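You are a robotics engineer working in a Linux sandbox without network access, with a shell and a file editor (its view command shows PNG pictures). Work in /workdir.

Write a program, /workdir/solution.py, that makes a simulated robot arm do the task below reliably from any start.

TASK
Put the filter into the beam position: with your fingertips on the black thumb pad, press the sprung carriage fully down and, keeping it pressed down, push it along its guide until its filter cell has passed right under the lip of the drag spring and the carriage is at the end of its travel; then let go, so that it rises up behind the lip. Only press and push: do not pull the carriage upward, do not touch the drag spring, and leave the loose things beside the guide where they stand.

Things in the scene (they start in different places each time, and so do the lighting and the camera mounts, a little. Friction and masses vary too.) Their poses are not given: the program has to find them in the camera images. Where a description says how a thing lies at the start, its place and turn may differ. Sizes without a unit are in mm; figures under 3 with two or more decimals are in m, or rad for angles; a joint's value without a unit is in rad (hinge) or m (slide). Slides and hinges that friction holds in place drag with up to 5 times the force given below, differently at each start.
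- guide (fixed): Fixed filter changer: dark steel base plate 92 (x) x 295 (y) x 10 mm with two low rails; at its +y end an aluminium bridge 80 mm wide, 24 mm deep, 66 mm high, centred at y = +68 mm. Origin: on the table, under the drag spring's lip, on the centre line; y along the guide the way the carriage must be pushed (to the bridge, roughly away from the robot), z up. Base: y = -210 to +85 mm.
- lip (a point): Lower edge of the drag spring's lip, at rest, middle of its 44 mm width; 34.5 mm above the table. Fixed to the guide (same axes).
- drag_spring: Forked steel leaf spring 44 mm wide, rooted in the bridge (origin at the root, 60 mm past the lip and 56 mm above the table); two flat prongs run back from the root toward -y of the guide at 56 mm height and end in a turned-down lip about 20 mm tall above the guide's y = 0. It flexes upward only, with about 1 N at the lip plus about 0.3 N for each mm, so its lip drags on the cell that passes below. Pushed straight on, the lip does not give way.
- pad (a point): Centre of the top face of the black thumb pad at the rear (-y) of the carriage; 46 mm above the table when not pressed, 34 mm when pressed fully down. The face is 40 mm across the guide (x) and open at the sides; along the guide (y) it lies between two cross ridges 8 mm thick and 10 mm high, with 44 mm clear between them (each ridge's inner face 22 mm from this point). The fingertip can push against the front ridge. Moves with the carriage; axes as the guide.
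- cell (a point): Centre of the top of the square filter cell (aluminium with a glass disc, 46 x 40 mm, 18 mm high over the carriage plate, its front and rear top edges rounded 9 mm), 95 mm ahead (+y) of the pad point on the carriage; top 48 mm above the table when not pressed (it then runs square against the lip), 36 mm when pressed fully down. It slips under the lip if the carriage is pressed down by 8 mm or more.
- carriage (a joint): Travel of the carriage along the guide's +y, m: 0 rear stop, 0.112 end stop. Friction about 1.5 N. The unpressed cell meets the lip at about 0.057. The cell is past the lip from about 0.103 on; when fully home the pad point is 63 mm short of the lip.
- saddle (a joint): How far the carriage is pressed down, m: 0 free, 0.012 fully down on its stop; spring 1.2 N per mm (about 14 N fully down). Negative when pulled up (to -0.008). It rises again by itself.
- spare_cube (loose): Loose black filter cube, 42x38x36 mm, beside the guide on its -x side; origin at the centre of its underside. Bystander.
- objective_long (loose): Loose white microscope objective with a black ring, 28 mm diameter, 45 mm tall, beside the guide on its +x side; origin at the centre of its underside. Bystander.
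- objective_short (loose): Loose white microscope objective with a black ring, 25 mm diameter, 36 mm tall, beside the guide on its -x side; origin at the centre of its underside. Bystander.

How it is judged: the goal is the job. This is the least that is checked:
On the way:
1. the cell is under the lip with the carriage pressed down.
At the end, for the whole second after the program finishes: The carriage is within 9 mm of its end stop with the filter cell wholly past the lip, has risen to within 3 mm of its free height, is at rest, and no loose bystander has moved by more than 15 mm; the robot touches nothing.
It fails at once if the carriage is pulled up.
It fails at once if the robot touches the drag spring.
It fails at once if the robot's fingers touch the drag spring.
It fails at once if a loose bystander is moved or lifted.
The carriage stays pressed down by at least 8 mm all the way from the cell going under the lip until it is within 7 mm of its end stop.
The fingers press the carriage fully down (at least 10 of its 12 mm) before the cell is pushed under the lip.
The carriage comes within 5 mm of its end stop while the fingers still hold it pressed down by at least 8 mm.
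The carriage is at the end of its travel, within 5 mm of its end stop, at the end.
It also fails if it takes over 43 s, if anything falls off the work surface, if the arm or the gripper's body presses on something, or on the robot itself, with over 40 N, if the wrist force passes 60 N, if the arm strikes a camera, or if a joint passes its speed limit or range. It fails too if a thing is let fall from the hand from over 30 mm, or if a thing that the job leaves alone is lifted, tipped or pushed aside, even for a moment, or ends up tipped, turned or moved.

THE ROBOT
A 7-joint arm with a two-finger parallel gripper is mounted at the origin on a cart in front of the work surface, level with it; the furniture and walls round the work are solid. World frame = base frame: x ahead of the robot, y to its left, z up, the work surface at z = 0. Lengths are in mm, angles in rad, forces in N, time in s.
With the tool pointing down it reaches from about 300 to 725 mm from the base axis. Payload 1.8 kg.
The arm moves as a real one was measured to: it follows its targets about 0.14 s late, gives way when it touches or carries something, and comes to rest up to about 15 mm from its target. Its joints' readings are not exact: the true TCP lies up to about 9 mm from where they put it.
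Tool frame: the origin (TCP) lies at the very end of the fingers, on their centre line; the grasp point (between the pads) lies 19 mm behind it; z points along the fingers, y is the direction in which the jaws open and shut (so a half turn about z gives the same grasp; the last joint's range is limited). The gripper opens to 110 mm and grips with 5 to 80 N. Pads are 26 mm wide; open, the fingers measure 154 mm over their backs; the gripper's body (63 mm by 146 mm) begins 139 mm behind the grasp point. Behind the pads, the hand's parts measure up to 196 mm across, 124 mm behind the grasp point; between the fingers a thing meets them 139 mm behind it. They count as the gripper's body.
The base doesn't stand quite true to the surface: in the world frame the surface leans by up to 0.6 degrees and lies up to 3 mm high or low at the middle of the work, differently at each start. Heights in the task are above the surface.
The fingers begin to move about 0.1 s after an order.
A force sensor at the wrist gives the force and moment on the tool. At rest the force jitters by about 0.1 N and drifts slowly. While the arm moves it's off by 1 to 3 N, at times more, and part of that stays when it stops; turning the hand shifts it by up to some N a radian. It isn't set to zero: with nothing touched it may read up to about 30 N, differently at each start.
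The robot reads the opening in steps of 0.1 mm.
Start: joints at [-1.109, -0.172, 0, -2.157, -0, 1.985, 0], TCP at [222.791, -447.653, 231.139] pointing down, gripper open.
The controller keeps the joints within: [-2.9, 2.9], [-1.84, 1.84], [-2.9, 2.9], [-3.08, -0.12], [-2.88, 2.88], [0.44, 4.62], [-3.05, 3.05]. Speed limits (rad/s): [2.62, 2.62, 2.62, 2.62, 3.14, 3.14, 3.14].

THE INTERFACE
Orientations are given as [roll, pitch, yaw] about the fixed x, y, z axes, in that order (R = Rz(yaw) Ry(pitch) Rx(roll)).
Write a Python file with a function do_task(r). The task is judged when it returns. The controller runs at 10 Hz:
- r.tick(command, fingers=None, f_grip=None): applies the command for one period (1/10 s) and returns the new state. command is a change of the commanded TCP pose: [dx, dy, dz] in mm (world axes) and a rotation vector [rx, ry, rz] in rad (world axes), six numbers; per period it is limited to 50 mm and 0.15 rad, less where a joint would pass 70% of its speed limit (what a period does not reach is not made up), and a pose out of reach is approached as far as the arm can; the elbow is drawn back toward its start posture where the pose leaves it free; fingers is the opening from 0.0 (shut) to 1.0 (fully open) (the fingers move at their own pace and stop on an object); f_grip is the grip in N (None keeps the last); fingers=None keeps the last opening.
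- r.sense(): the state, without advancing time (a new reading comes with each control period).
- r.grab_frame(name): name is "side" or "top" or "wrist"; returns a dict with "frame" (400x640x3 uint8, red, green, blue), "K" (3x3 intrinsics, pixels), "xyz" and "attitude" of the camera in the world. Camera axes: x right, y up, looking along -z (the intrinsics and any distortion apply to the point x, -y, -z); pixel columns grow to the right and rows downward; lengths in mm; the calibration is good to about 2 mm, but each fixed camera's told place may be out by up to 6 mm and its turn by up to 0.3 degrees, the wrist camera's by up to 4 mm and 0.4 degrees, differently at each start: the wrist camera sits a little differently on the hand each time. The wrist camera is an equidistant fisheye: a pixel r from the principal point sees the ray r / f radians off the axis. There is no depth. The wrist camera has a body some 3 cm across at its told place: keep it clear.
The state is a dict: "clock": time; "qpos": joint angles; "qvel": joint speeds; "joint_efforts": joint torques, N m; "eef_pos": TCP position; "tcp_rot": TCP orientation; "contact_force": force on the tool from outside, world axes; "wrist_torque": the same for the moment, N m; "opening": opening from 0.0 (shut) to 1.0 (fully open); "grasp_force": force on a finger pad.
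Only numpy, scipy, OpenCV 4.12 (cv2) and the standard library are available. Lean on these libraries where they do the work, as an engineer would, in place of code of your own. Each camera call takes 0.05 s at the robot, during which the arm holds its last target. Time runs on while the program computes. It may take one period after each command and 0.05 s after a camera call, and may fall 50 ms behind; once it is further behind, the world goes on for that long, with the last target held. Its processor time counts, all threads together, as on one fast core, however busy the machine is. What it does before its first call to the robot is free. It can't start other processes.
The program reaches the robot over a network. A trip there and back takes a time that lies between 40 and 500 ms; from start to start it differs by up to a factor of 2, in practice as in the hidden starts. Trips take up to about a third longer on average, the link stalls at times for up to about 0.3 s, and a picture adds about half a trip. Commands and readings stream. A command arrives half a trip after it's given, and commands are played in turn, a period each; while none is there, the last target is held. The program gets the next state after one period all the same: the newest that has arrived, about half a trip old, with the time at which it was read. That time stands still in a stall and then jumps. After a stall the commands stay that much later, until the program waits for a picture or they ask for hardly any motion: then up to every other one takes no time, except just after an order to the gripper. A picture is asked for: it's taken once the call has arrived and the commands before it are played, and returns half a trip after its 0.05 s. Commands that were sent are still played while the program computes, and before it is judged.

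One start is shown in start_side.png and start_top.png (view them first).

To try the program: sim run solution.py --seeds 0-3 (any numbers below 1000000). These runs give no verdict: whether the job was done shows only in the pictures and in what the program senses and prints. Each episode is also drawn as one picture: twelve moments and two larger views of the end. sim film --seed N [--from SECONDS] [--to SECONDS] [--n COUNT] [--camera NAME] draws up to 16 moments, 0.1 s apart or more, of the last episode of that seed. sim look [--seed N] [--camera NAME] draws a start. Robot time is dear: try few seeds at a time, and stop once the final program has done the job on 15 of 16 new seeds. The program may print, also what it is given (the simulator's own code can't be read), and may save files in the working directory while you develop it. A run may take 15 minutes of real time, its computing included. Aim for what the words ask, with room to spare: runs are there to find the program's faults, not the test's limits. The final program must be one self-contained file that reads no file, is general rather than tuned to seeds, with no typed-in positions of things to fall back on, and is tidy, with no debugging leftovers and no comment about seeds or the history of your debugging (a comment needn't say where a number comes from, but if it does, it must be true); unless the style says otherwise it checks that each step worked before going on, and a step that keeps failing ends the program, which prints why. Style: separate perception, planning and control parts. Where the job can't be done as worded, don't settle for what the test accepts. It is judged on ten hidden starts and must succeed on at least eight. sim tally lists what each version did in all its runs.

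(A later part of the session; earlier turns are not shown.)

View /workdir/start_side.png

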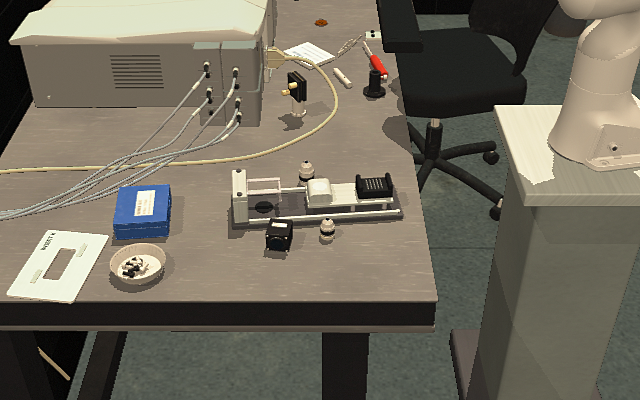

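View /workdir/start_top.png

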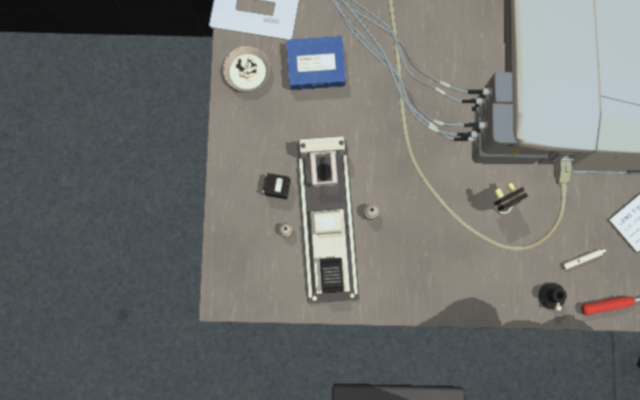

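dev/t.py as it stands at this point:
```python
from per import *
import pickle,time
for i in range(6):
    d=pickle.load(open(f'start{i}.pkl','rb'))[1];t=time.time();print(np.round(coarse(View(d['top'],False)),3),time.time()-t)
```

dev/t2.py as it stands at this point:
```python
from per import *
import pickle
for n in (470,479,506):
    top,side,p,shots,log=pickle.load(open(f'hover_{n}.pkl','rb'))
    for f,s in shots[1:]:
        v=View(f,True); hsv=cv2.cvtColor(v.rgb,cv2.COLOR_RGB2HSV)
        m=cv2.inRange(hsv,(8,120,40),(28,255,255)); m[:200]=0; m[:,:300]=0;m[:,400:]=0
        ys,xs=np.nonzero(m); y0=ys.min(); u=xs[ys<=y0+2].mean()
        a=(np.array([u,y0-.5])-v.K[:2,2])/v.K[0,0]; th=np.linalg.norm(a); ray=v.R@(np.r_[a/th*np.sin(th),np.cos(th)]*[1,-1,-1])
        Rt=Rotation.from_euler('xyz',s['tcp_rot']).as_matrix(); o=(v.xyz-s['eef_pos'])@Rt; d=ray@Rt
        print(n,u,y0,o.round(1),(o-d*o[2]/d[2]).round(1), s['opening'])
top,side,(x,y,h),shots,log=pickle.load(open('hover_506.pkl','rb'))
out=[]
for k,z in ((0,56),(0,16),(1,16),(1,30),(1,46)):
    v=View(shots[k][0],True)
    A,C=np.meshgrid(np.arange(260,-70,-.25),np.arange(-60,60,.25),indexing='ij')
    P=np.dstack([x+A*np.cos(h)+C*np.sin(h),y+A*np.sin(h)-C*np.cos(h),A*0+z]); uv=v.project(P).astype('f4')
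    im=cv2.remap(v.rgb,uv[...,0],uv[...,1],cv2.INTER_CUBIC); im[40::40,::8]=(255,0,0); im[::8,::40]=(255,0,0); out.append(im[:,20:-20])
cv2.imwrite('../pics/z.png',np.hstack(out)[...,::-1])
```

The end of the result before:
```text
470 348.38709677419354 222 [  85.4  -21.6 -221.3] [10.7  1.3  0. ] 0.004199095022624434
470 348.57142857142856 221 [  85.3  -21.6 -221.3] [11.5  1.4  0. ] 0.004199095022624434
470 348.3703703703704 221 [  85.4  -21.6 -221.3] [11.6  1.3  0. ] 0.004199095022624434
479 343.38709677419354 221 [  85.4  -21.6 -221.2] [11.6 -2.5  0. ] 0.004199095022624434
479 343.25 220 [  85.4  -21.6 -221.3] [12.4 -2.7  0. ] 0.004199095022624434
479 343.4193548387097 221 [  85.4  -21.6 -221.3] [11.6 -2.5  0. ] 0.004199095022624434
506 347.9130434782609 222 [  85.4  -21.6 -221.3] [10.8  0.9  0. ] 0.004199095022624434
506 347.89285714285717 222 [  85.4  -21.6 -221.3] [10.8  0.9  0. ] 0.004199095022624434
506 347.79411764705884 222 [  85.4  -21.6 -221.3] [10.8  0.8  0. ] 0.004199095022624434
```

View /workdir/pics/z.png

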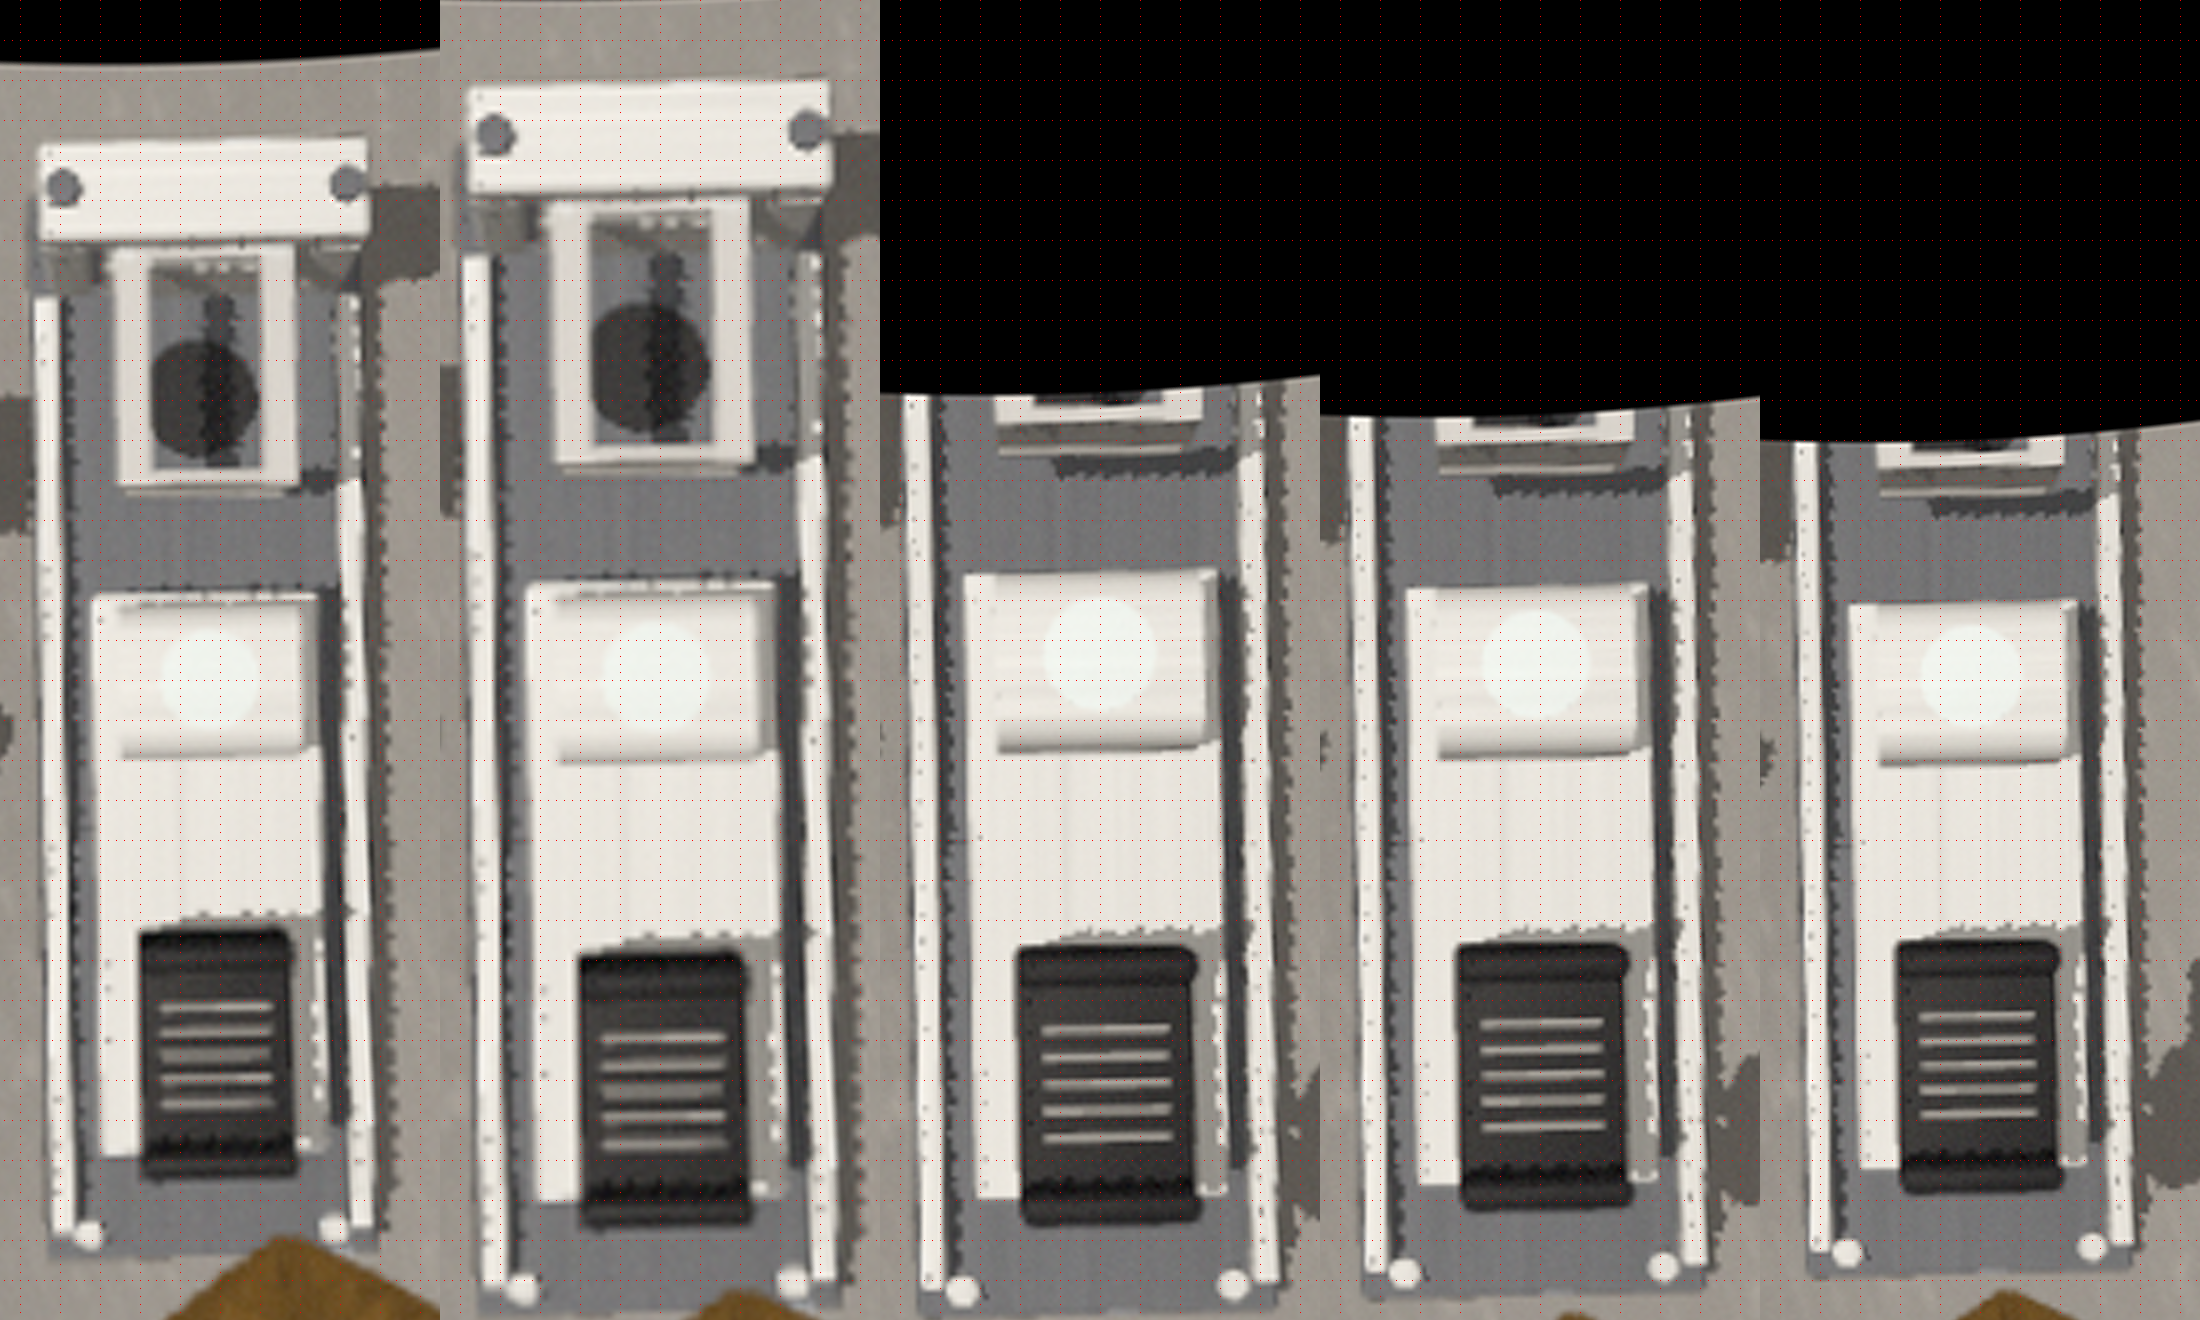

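```bash
cd /workdir/dev; cat > head.py <<'E'
"""Press the filter carriage down by its thumb pad, push it home under the drag spring, let go.

Perception finds the guide in the top camera and fits a model of its edges to wrist pictures.
Planning turns the fitted pose into fingertip targets. Control moves the arm, and presses and
pushes by wrist force. Units: mm, rad, N, s.
"""
from dataclasses import dataclass, replace

import cv2
import numpy as np
from scipy.ndimage import map_coordinates
from scipy.optimize import least_squares
from scipy.spatial.transform import Rotation

cv2.setNumThreads(1)

UP = np.array([0.0, 0.0, 1.0])

# The changer, in the guide's frame (x across, y along the travel, z up).
TRAVEL = 112.0          # rear stop to end stop
STROKE = 12.0           # free to fully pressed
PAD_Y = -175.0          # pad point with the carriage at its rear stop
PAD_Z = 46.0            # pad face when not pressed
PLATE_Z = 30.0          # top of the carriage plate when not pressed


class StepFailed(Exception):
    """A step did not have the effect it should have had."""


@dataclass(frozen=True)
class Changer:
    """Pose of the guide in the world, and the carriage's two joints."""
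    x: float
    y: float
    z: float
    heading: float      # direction of the guide's +y
    travel: float
    press: float

    @property
    def along(self):
        return np.array([np.cos(self.heading), np.sin(self.heading), 0.0])

    @property
    def across(self):
        return np.cross(self.along, UP)

    @property
    def pad(self):
        return self.to_world(np.array([0.0, PAD_Y, PAD_Z]), 1.0)

    def to_world(self, points, on_carriage):
        """World position of model points; those on the carriage move with its joints."""
        moved = points + np.multiply.outer(on_carriage, [0.0, self.travel, -self.press])
        return moved @ np.array([self.across, self.along, UP]) + [self.x, self.y, self.z]


# ---------------------------------------------------------------- perception

FINGER_HSV = ((8, 120, 30), (28, 255, 255))
FINGER_APEX = np.array([11.5, 0.0, 0.0])    # corner of the shut fingertips, tool frame


class View:
    """One picture with its camera model."""

    def __init__(self, shot, fisheye):
        self.rgb = shot["frame"]
        self.grey = cv2.cvtColor(self.rgb, cv2.COLOR_RGB2GRAY).astype(np.float32)
        self.focal = np.diag(shot["K"])[:2]
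        self.centre = np.asarray(shot["K"])[:2, 2]
        self.origin = np.array(shot["xyz"], float)
        self.axes = Rotation.from_euler("xyz", shot["attitude"]).as_matrix() * [1, -1, -1]
        self.fisheye = fisheye
        self.hidden = np.zeros(self.grey.shape, np.uint8)

    def project(self, points):
        local = (points - self.origin) @ self.axes
        if self.fisheye:
            radius = np.maximum(np.hypot(local[..., 0], local[..., 1]), 1e-9)
            scale = np.arctan2(radius, local[..., 2]) / radius
        else:
            scale = 1.0 / local[..., 2]
        return local[..., :2] * scale[..., None] * self.focal + self.centre


class WristView(View):
    """A wrist picture, with the camera's place corrected by where it sees the shut fingertips."""

    def __init__(self, shot, tcp, tool):
        super().__init__(shot, fisheye=True)
        apex = tcp + tool.apply(FINGER_APEX)
        expected = self.project(apex)
        mask = cv2.inRange(cv2.cvtColor(self.rgb, cv2.COLOR_RGB2HSV), *FINGER_HSV)
        mask[:max(int(expected[1]) - 20, 0)] = 0
        mask = cv2.morphologyEx(mask, cv2.MORPH_OPEN, np.ones((3, 3), np.uint8))
        contours, _ = cv2.findContours(mask, cv2.RETR_EXTERNAL, cv2.CHAIN_APPROX_NONE)
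        if not contours:
            return
        outline = max(contours, key=cv2.contourArea)
        cv2.drawContours(self.hidden, [outline], -1, 1, cv2.FILLED)
        self.hidden = cv2.dilate(np.maximum.accumulate(self.hidden), np.ones((9, 9), np.uint8))

        columns, rows = outline[:, 0].T
        seen = np.array([columns[rows <= rows.min() + 2].mean(), rows.min() - 0.5])
        if np.linalg.norm(seen - expected) < 12:
            sideways = tool.as_matrix()[:, :2]
            shift = least_squares(lambda d: self.project(apex + sideways @ d) - seen, [0.0, 0.0]).x
            self.origin -= sideways @ shift


def carriage_template(heading, cell, half):
    """Plan view of the carriage between its rails, centred 45 mm ahead of the pad."""
    east, north = np.meshgrid(*2 * [np.arange(-half, half + 1) * cell])
    along = east * np.cos(heading) + north * np.sin(heading) + 45.0
    across = np.abs(east * np.sin(heading) - north * np.cos(heading))
    length = (along > -36) & (along < 130)
    shade = np.full(east.shape, 0.3, np.float32)
    shade[(across < 30) & (along > -30) & (along < 119)] = 1.0
    shade[(across > 39) & (across < 45)] = 1.0
    shade[(across < 20) & (np.abs(along) < 30)] = 0.0
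    return shade, (length & (across < 50)).astype(np.float32)


def match_carriage(view, middle, reach, headings, cell):
    """Template search of a square of the table; returns the pad's x and y, heading and score."""
    half = int(100 / cell)
    offsets = np.arange(-reach - half * cell, reach + (half + 1) * cell, cell)
    xs, ys = np.meshgrid(middle[0] + offsets, middle[1] + offsets)
    pixels = view.project(np.dstack([xs, ys, np.full_like(xs, PLATE_Z)])).astype(np.float32)
    plan = cv2.remap(view.grey, pixels, None, cv2.INTER_LINEAR, borderMode=cv2.BORDER_REPLICATE)
    best = (0.0, 0.0, 0.0, -1.0)
    for heading in headings:
        shade, mask = carriage_template(heading, cell, half)
        scores = cv2.matchTemplate(plan, shade, cv2.TM_CCOEFF_NORMED, mask=mask)
        scores[~(np.abs(scores) <= 1.0)] = 0.0
        _, score, _, (column, row) = cv2.minMaxLoc(scores)
        if score > best[3]:
            at = (row + half, column + half)
            best = (xs[at] - 45.0 * np.cos(heading), ys[at] - 45.0 * np.sin(heading), heading, score)
    return best


def changer_from_pad(x, y, heading, travel):
    lead = -PAD_Y - travel
    return Changer(x + lead * np.cos(heading), y + lead * np.sin(heading), 0.0, heading, travel, 0.0)


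def search_table(view):
    """Rough pose from a fixed camera, anywhere in reach; the travel is not yet known."""
    x, y, heading, _ = match_carriage(view, (520.0, 130.0), 330.0, np.radians(np.arange(-84, 85, 7)), 6.0)
    return search_near(view, changer_from_pad(x, y, heading, 0.0))


def search_near(view, guess):
    """Pose from a template search round a guess; also returns how well the template matches."""
    headings = guess.heading + np.radians(np.arange(-6, 7, 2))
    x, y, heading, score = match_carriage(view, guess.pad + 45.0 * guess.along, 30.0, headings, 2.5)
    return changer_from_pad(x, y, heading, guess.travel), score


def edge_model():
    """Points on the changer's light/dark edges: name, place, direction to the light side."""
    edges = []
    for side in (-1, 1):
        edges += [
            ("rail", (side * 39, -195, 16), (side * 39, 45, 16), (side, 0, 0)),
            ("rail", (side * 45, -195, 16), (side * 45, 45, 16), (-side, 0, 0)),
            ("bridge", (side * 40, 60, 66), (side * 40, 77, 66), (-side, 0, 0)),
            ("bridge", (side * 25, 56, 66), (side * 38, 56, 66), (0, 1, 0)),
            ("plate", (side * 30, PAD_Y - 25, PLATE_Z), (side * 30, PAD_Y + 110, PLATE_Z), (-side, 0, 0)),
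            ("plate", (side * 24, PAD_Y - 30, PLATE_Z), (side * 28, PAD_Y - 30, PLATE_Z), (0, 1, 0)),
        ]
    edges += [
        ("bridge", (-36, 80, 66), (36, 80, 66), (0, -1, 0)),
        ("nose", (-27, PAD_Y + 119, PLATE_Z), (27, PAD_Y + 119, PLATE_Z), (0, -1, 0)),
        ("pad", (-17, PAD_Y + 30, PLATE_Z), (17, PAD_Y + 30, PLATE_Z), (0, 1, 0)),
    ]
    names, points, normals = [], [], []
    for name, start, end, normal in edges:
        spacing = 6.0 if name == "rail" else 2.5
        count = 1 + int(np.ceil(np.linalg.norm(np.subtract(end, start)) / spacing))
        names += [name] * count
        points += list(np.linspace(start, end, count))
        normals += [normal] * count
    return np.array(names), np.array(points), np.array(normals, float)


EDGE_NAMES, EDGE_POINTS, EDGE_NORMALS = edge_model()
EDGE_MOVES = np.isin(EDGE_NAMES, ("plate", "nose", "pad")).astype(float)


def find_edges(view, changer, reach):
    """Looks up to `reach` pixels to either side of each model point for its edge.

    Returns the edges' pixels, their normals, and which points are in sight and which were found.
    """
    pixels = view.project(changer.to_world(EDGE_POINTS, EDGE_MOVES))
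    normals = view.project(changer.to_world(EDGE_POINTS + EDGE_NORMALS, EDGE_MOVES)) - pixels
    normals /= np.linalg.norm(normals, axis=1, keepdims=True)
    steps = np.arange(-reach - 1, reach + 1.01, 0.25)
    lines = (pixels[:, None] + steps[:, None] * normals[:, None]).transpose(2, 0, 1)[::-1]
    profiles = map_coordinates(view.grey, lines, order=1, mode="nearest")
    in_sight = map_coordinates(view.hidden, pixels.T[::-1], order=0, cval=1) == 0
    if changer.travel > 45:
        in_sight &= EDGE_NAMES != "nose"    # the drag spring covers it
    rise = profiles[:, 8:] - profiles[:, :-8]
    peak = rise.max(axis=1, keepdims=True)
    near_peak = np.abs(np.arange(rise.shape[1]) - rise.argmax(axis=1)[:, None]) <= 4
    weights = np.clip(rise - 0.6 * peak, 0, None) * near_peak + 1e-9
    offsets = weights @ steps[4:-4] / weights.sum(axis=1)
    found = in_sight & (peak[:, 0] > 18)
    return pixels + offsets[:, None] * normals, normals, in_sight, found


def fit_edges(view, guess, spread, reaches=(6, 3, 2)):
    """Fits the model to a picture. `spread` says how far each of the pose's values may be out.

    Returns the pose and, for each part, the share of its points in sight that lie on an edge.
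    """
    prior = np.array(list(vars(guess).values()))
    spread = np.asarray(spread, float)
    deviation = np.zeros(len(prior))
    changer = guess
    for reach in reaches:
        targets, normals, in_sight, found = find_edges(view, changer, reach)

        def misses(values):
            placed = Changer(*(prior + values * spread)).to_world(EDGE_POINTS, EDGE_MOVES)
            return np.sum((view.project(placed) - targets) * normals, axis=1)

        deviation = least_squares(lambda v: np.r_[misses(v)[found], v], deviation,
                                  loss="soft_l1", f_scale=0.5, max_nfev=12).x
        changer = Changer(*(prior + deviation * spread))
    agree = found & (np.abs(misses(deviation)) < 1.5)
    support = {name: agree[EDGE_NAMES == name].sum() / max(in_sight[EDGE_NAMES == name].sum(), 1)
               for name in np.unique(EDGE_NAMES).tolist()}
    return changer, support


def survey(view, guess):
    """Whole pose, travel included, from a wrist picture that shows the carriage and the bridge."""
    rough, _ = search_near(view, guess)
    x, y, _ = rough.pad
    is_bridge = EDGE_NAMES == "bridge"

    def bridge_contrast(changer):
        light, dark = (view.project(changer.to_world(EDGE_POINTS[is_bridge] + s * EDGE_NORMALS[is_bridge], 0.0))
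                       for s in (2.5, -2.5))
        grey = [map_coordinates(view.grey, p.T[::-1], order=1, mode="nearest") for p in (light, dark)]
        return np.mean(grey[0] - grey[1])

    start = max((changer_from_pad(x, y, rough.heading, t) for t in np.arange(-10.0, 60.0, 2.0)),
                key=bridge_contrast)
    return fit_edges(view, start, (10, 10, 10, 0.05, 10, 0.01))
E
cat > t3.py <<'E'
from head import *
import pickle,time
np.set_printoptions(precision=2,suppress=True)
def show(c,sup): print('  ',np.array(list(vars(c).values())),round(np.degrees(c.heading),2),c.pad,{k:round(float(v),2) for k,v in sup.items()})
def draw(v,c):
    im=cv2.resize(v.rgb[:260,250:430],None,fx=3,fy=3,interpolation=cv2.INTER_CUBIC)
    for p in v.project(c.to_world(EDGE_POINTS,EDGE_MOVES)): cv2.circle(im,tuple(np.round((p-[250,0]+.5)*3-.5).astype(int)),1,(255,0,0),-1)
    return im
if __name__=="__main__":
  for i in range(6):
    d=pickle.load(open(f'start{i}.pkl','rb'))[1];t=time.time();c,s=search_table(View(d['top'],False));print(c.pad,c.heading,s,time.time()-t)
  rows=[]
  for n in (470,479,506):
    top,side,p,shots,log=pickle.load(open(f'hover_{n}.pkl','rb'))
    c,s=search_table(View(top,False)); print(c.pad); ims=[]
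    for k,(f,s) in enumerate(shots):
        t=time.time()
        v=WristView(f,s['eef_pos'],Rotation.from_euler('xyz',s['tcp_rot']))
        c,sup=survey(v,c) if k==0 else fit_edges(v,c,(5,5,5,.02,.01,.01))
        show(c,sup); print('    ',time.time()-t); ims.append(draw(v,c))
    rows.append(np.hstack(ims))
  cv2.imwrite('../pics/z.png',np.vstack(rows[:2])[...,::-1])
E
python3 t3.py
```

View /workdir/pics/z.png

```text
[462.24 123.6   46.  ] 0.2792526803190927 0.848210871219635 0.9140298366546631
[471.03 275.43  46.  ] -0.6981317007977318 0.8807639479637146 0.9189472198486328
[506.45 256.15  46.  ] -0.33161255787892263 0.8354987502098083 0.8175830841064453
[477.53 242.43  46.  ] 0.03490658503988659 0.8490205407142639 0.7406270503997803
[508.06 340.58  46.  ] -0.6457718232379019 0.8625088930130005 0.7113375663757324
[412.53 218.43  46.  ] 0.03490658503988659 0.8589471578598022 0.7254197597503662
[471.03 275.43  46.  ]
   [577.62 196.31   1.24  -0.68  37.81  -0.  ] -38.94 [470.91 282.52  47.24] {'bridge': 0.97, 'nose': 1.0, 'pad': 1.0, 'plate': 1.0, 'rail': 1.0}
     0.17980384826660156
   [577.6  195.33   2.72  -0.68  37.81  -0.  ] -38.86 [470.78 281.41  48.73] {'bridge': 0.0, 'nose': 1.0, 'pad': 1.0, 'plate': 1.0, 'rail': 0.97}
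     0.045694828033447266
   [577.1  195.26   3.04  -0.68  37.81  -0.  ] -38.82 [470.23 281.27  49.04] {'bridge': 1.0, 'nose': 1.0, 'pad': 1.0, 'plate': 0.94, 'rail': 0.99}
     0.032015323638916016
   [577.4  195.66   3.31  -0.68  37.81  -0.  ] -38.85 [470.57 281.72  49.31] {'bridge': 0.0, 'nose': 1.0, 'pad': 1.0, 'plate': 1.0, 'rail': 0.93}
     0.04096388816833496
[477.53 242.43  46.  ]
   [647.93 247.63  -1.71   0.04  11.7   -0.  ] 2.2 [484.76 241.36  44.29] {'bridge': 0.96, 'nose': 1.0, 'pad': 1.0, 'plate': 1.0, 'rail': 1.0}
     0.1726226806640625
   [648.48 247.63   0.69   0.04  11.7   -0.  ] 2.22 [485.31 241.3   46.69] {'bridge': 0.0, 'nose': 1.0, 'pad': 1.0, 'plate': 1.0, 'rail': 1.0}
     0.03762340545654297
   [647.9  247.52   0.36   0.04  11.7   -0.  ] 2.24 [484.72 241.15  46.37] {'bridge': 0.0, 'nose': 1.0, 'pad': 1.0, 'plate': 1.0, 'rail': 1.0}
     0.038330078125
   [647.81 247.35   0.75   0.04  11.7   -0.  ] 2.2 [484.63 241.1   46.75] {'bridge': 0.0, 'nose': 1.0, 'pad': 1.0, 'plate': 1.0, 'rail': 1.0}
     0.028851032257080078
[506.45 256.15  46.  ]
   [641.91 212.29  -1.26  -0.33  27.58  -0.  ] -19.01 [502.53 260.31  44.74] {'bridge': 0.98, 'nose': 1.0, 'pad': 1.0, 'plate': 1.0, 'rail': 0.99}
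     0.16646909713745117
   [642.76 212.61  -0.86  -0.33  27.58  -0.  ] -18.98 [503.35 260.56  45.14] {'bridge': 0.0, 'nose': 1.0, 'pad': 1.0, 'plate': 1.0, 'rail': 0.99}
     0.037238359451293945
   [642.65 212.85  -0.62  -0.33  27.58  -0.  ] -18.95 [503.21 260.71  45.38] {'bridge': 0.0, 'nose': 1.0, 'pad': 1.0, 'plate': 1.0, 'rail': 1.0}
     0.03170323371887207
   [641.43 212.45  -0.37  -0.33  27.58  -0.  ] -18.97 [502.02 260.36  45.64] {'bridge': 0.0, 'nose': 1.0, 'pad': 1.0, 'plate': 0.99, 'rail': 0.99}
     0.03808951377868652
```

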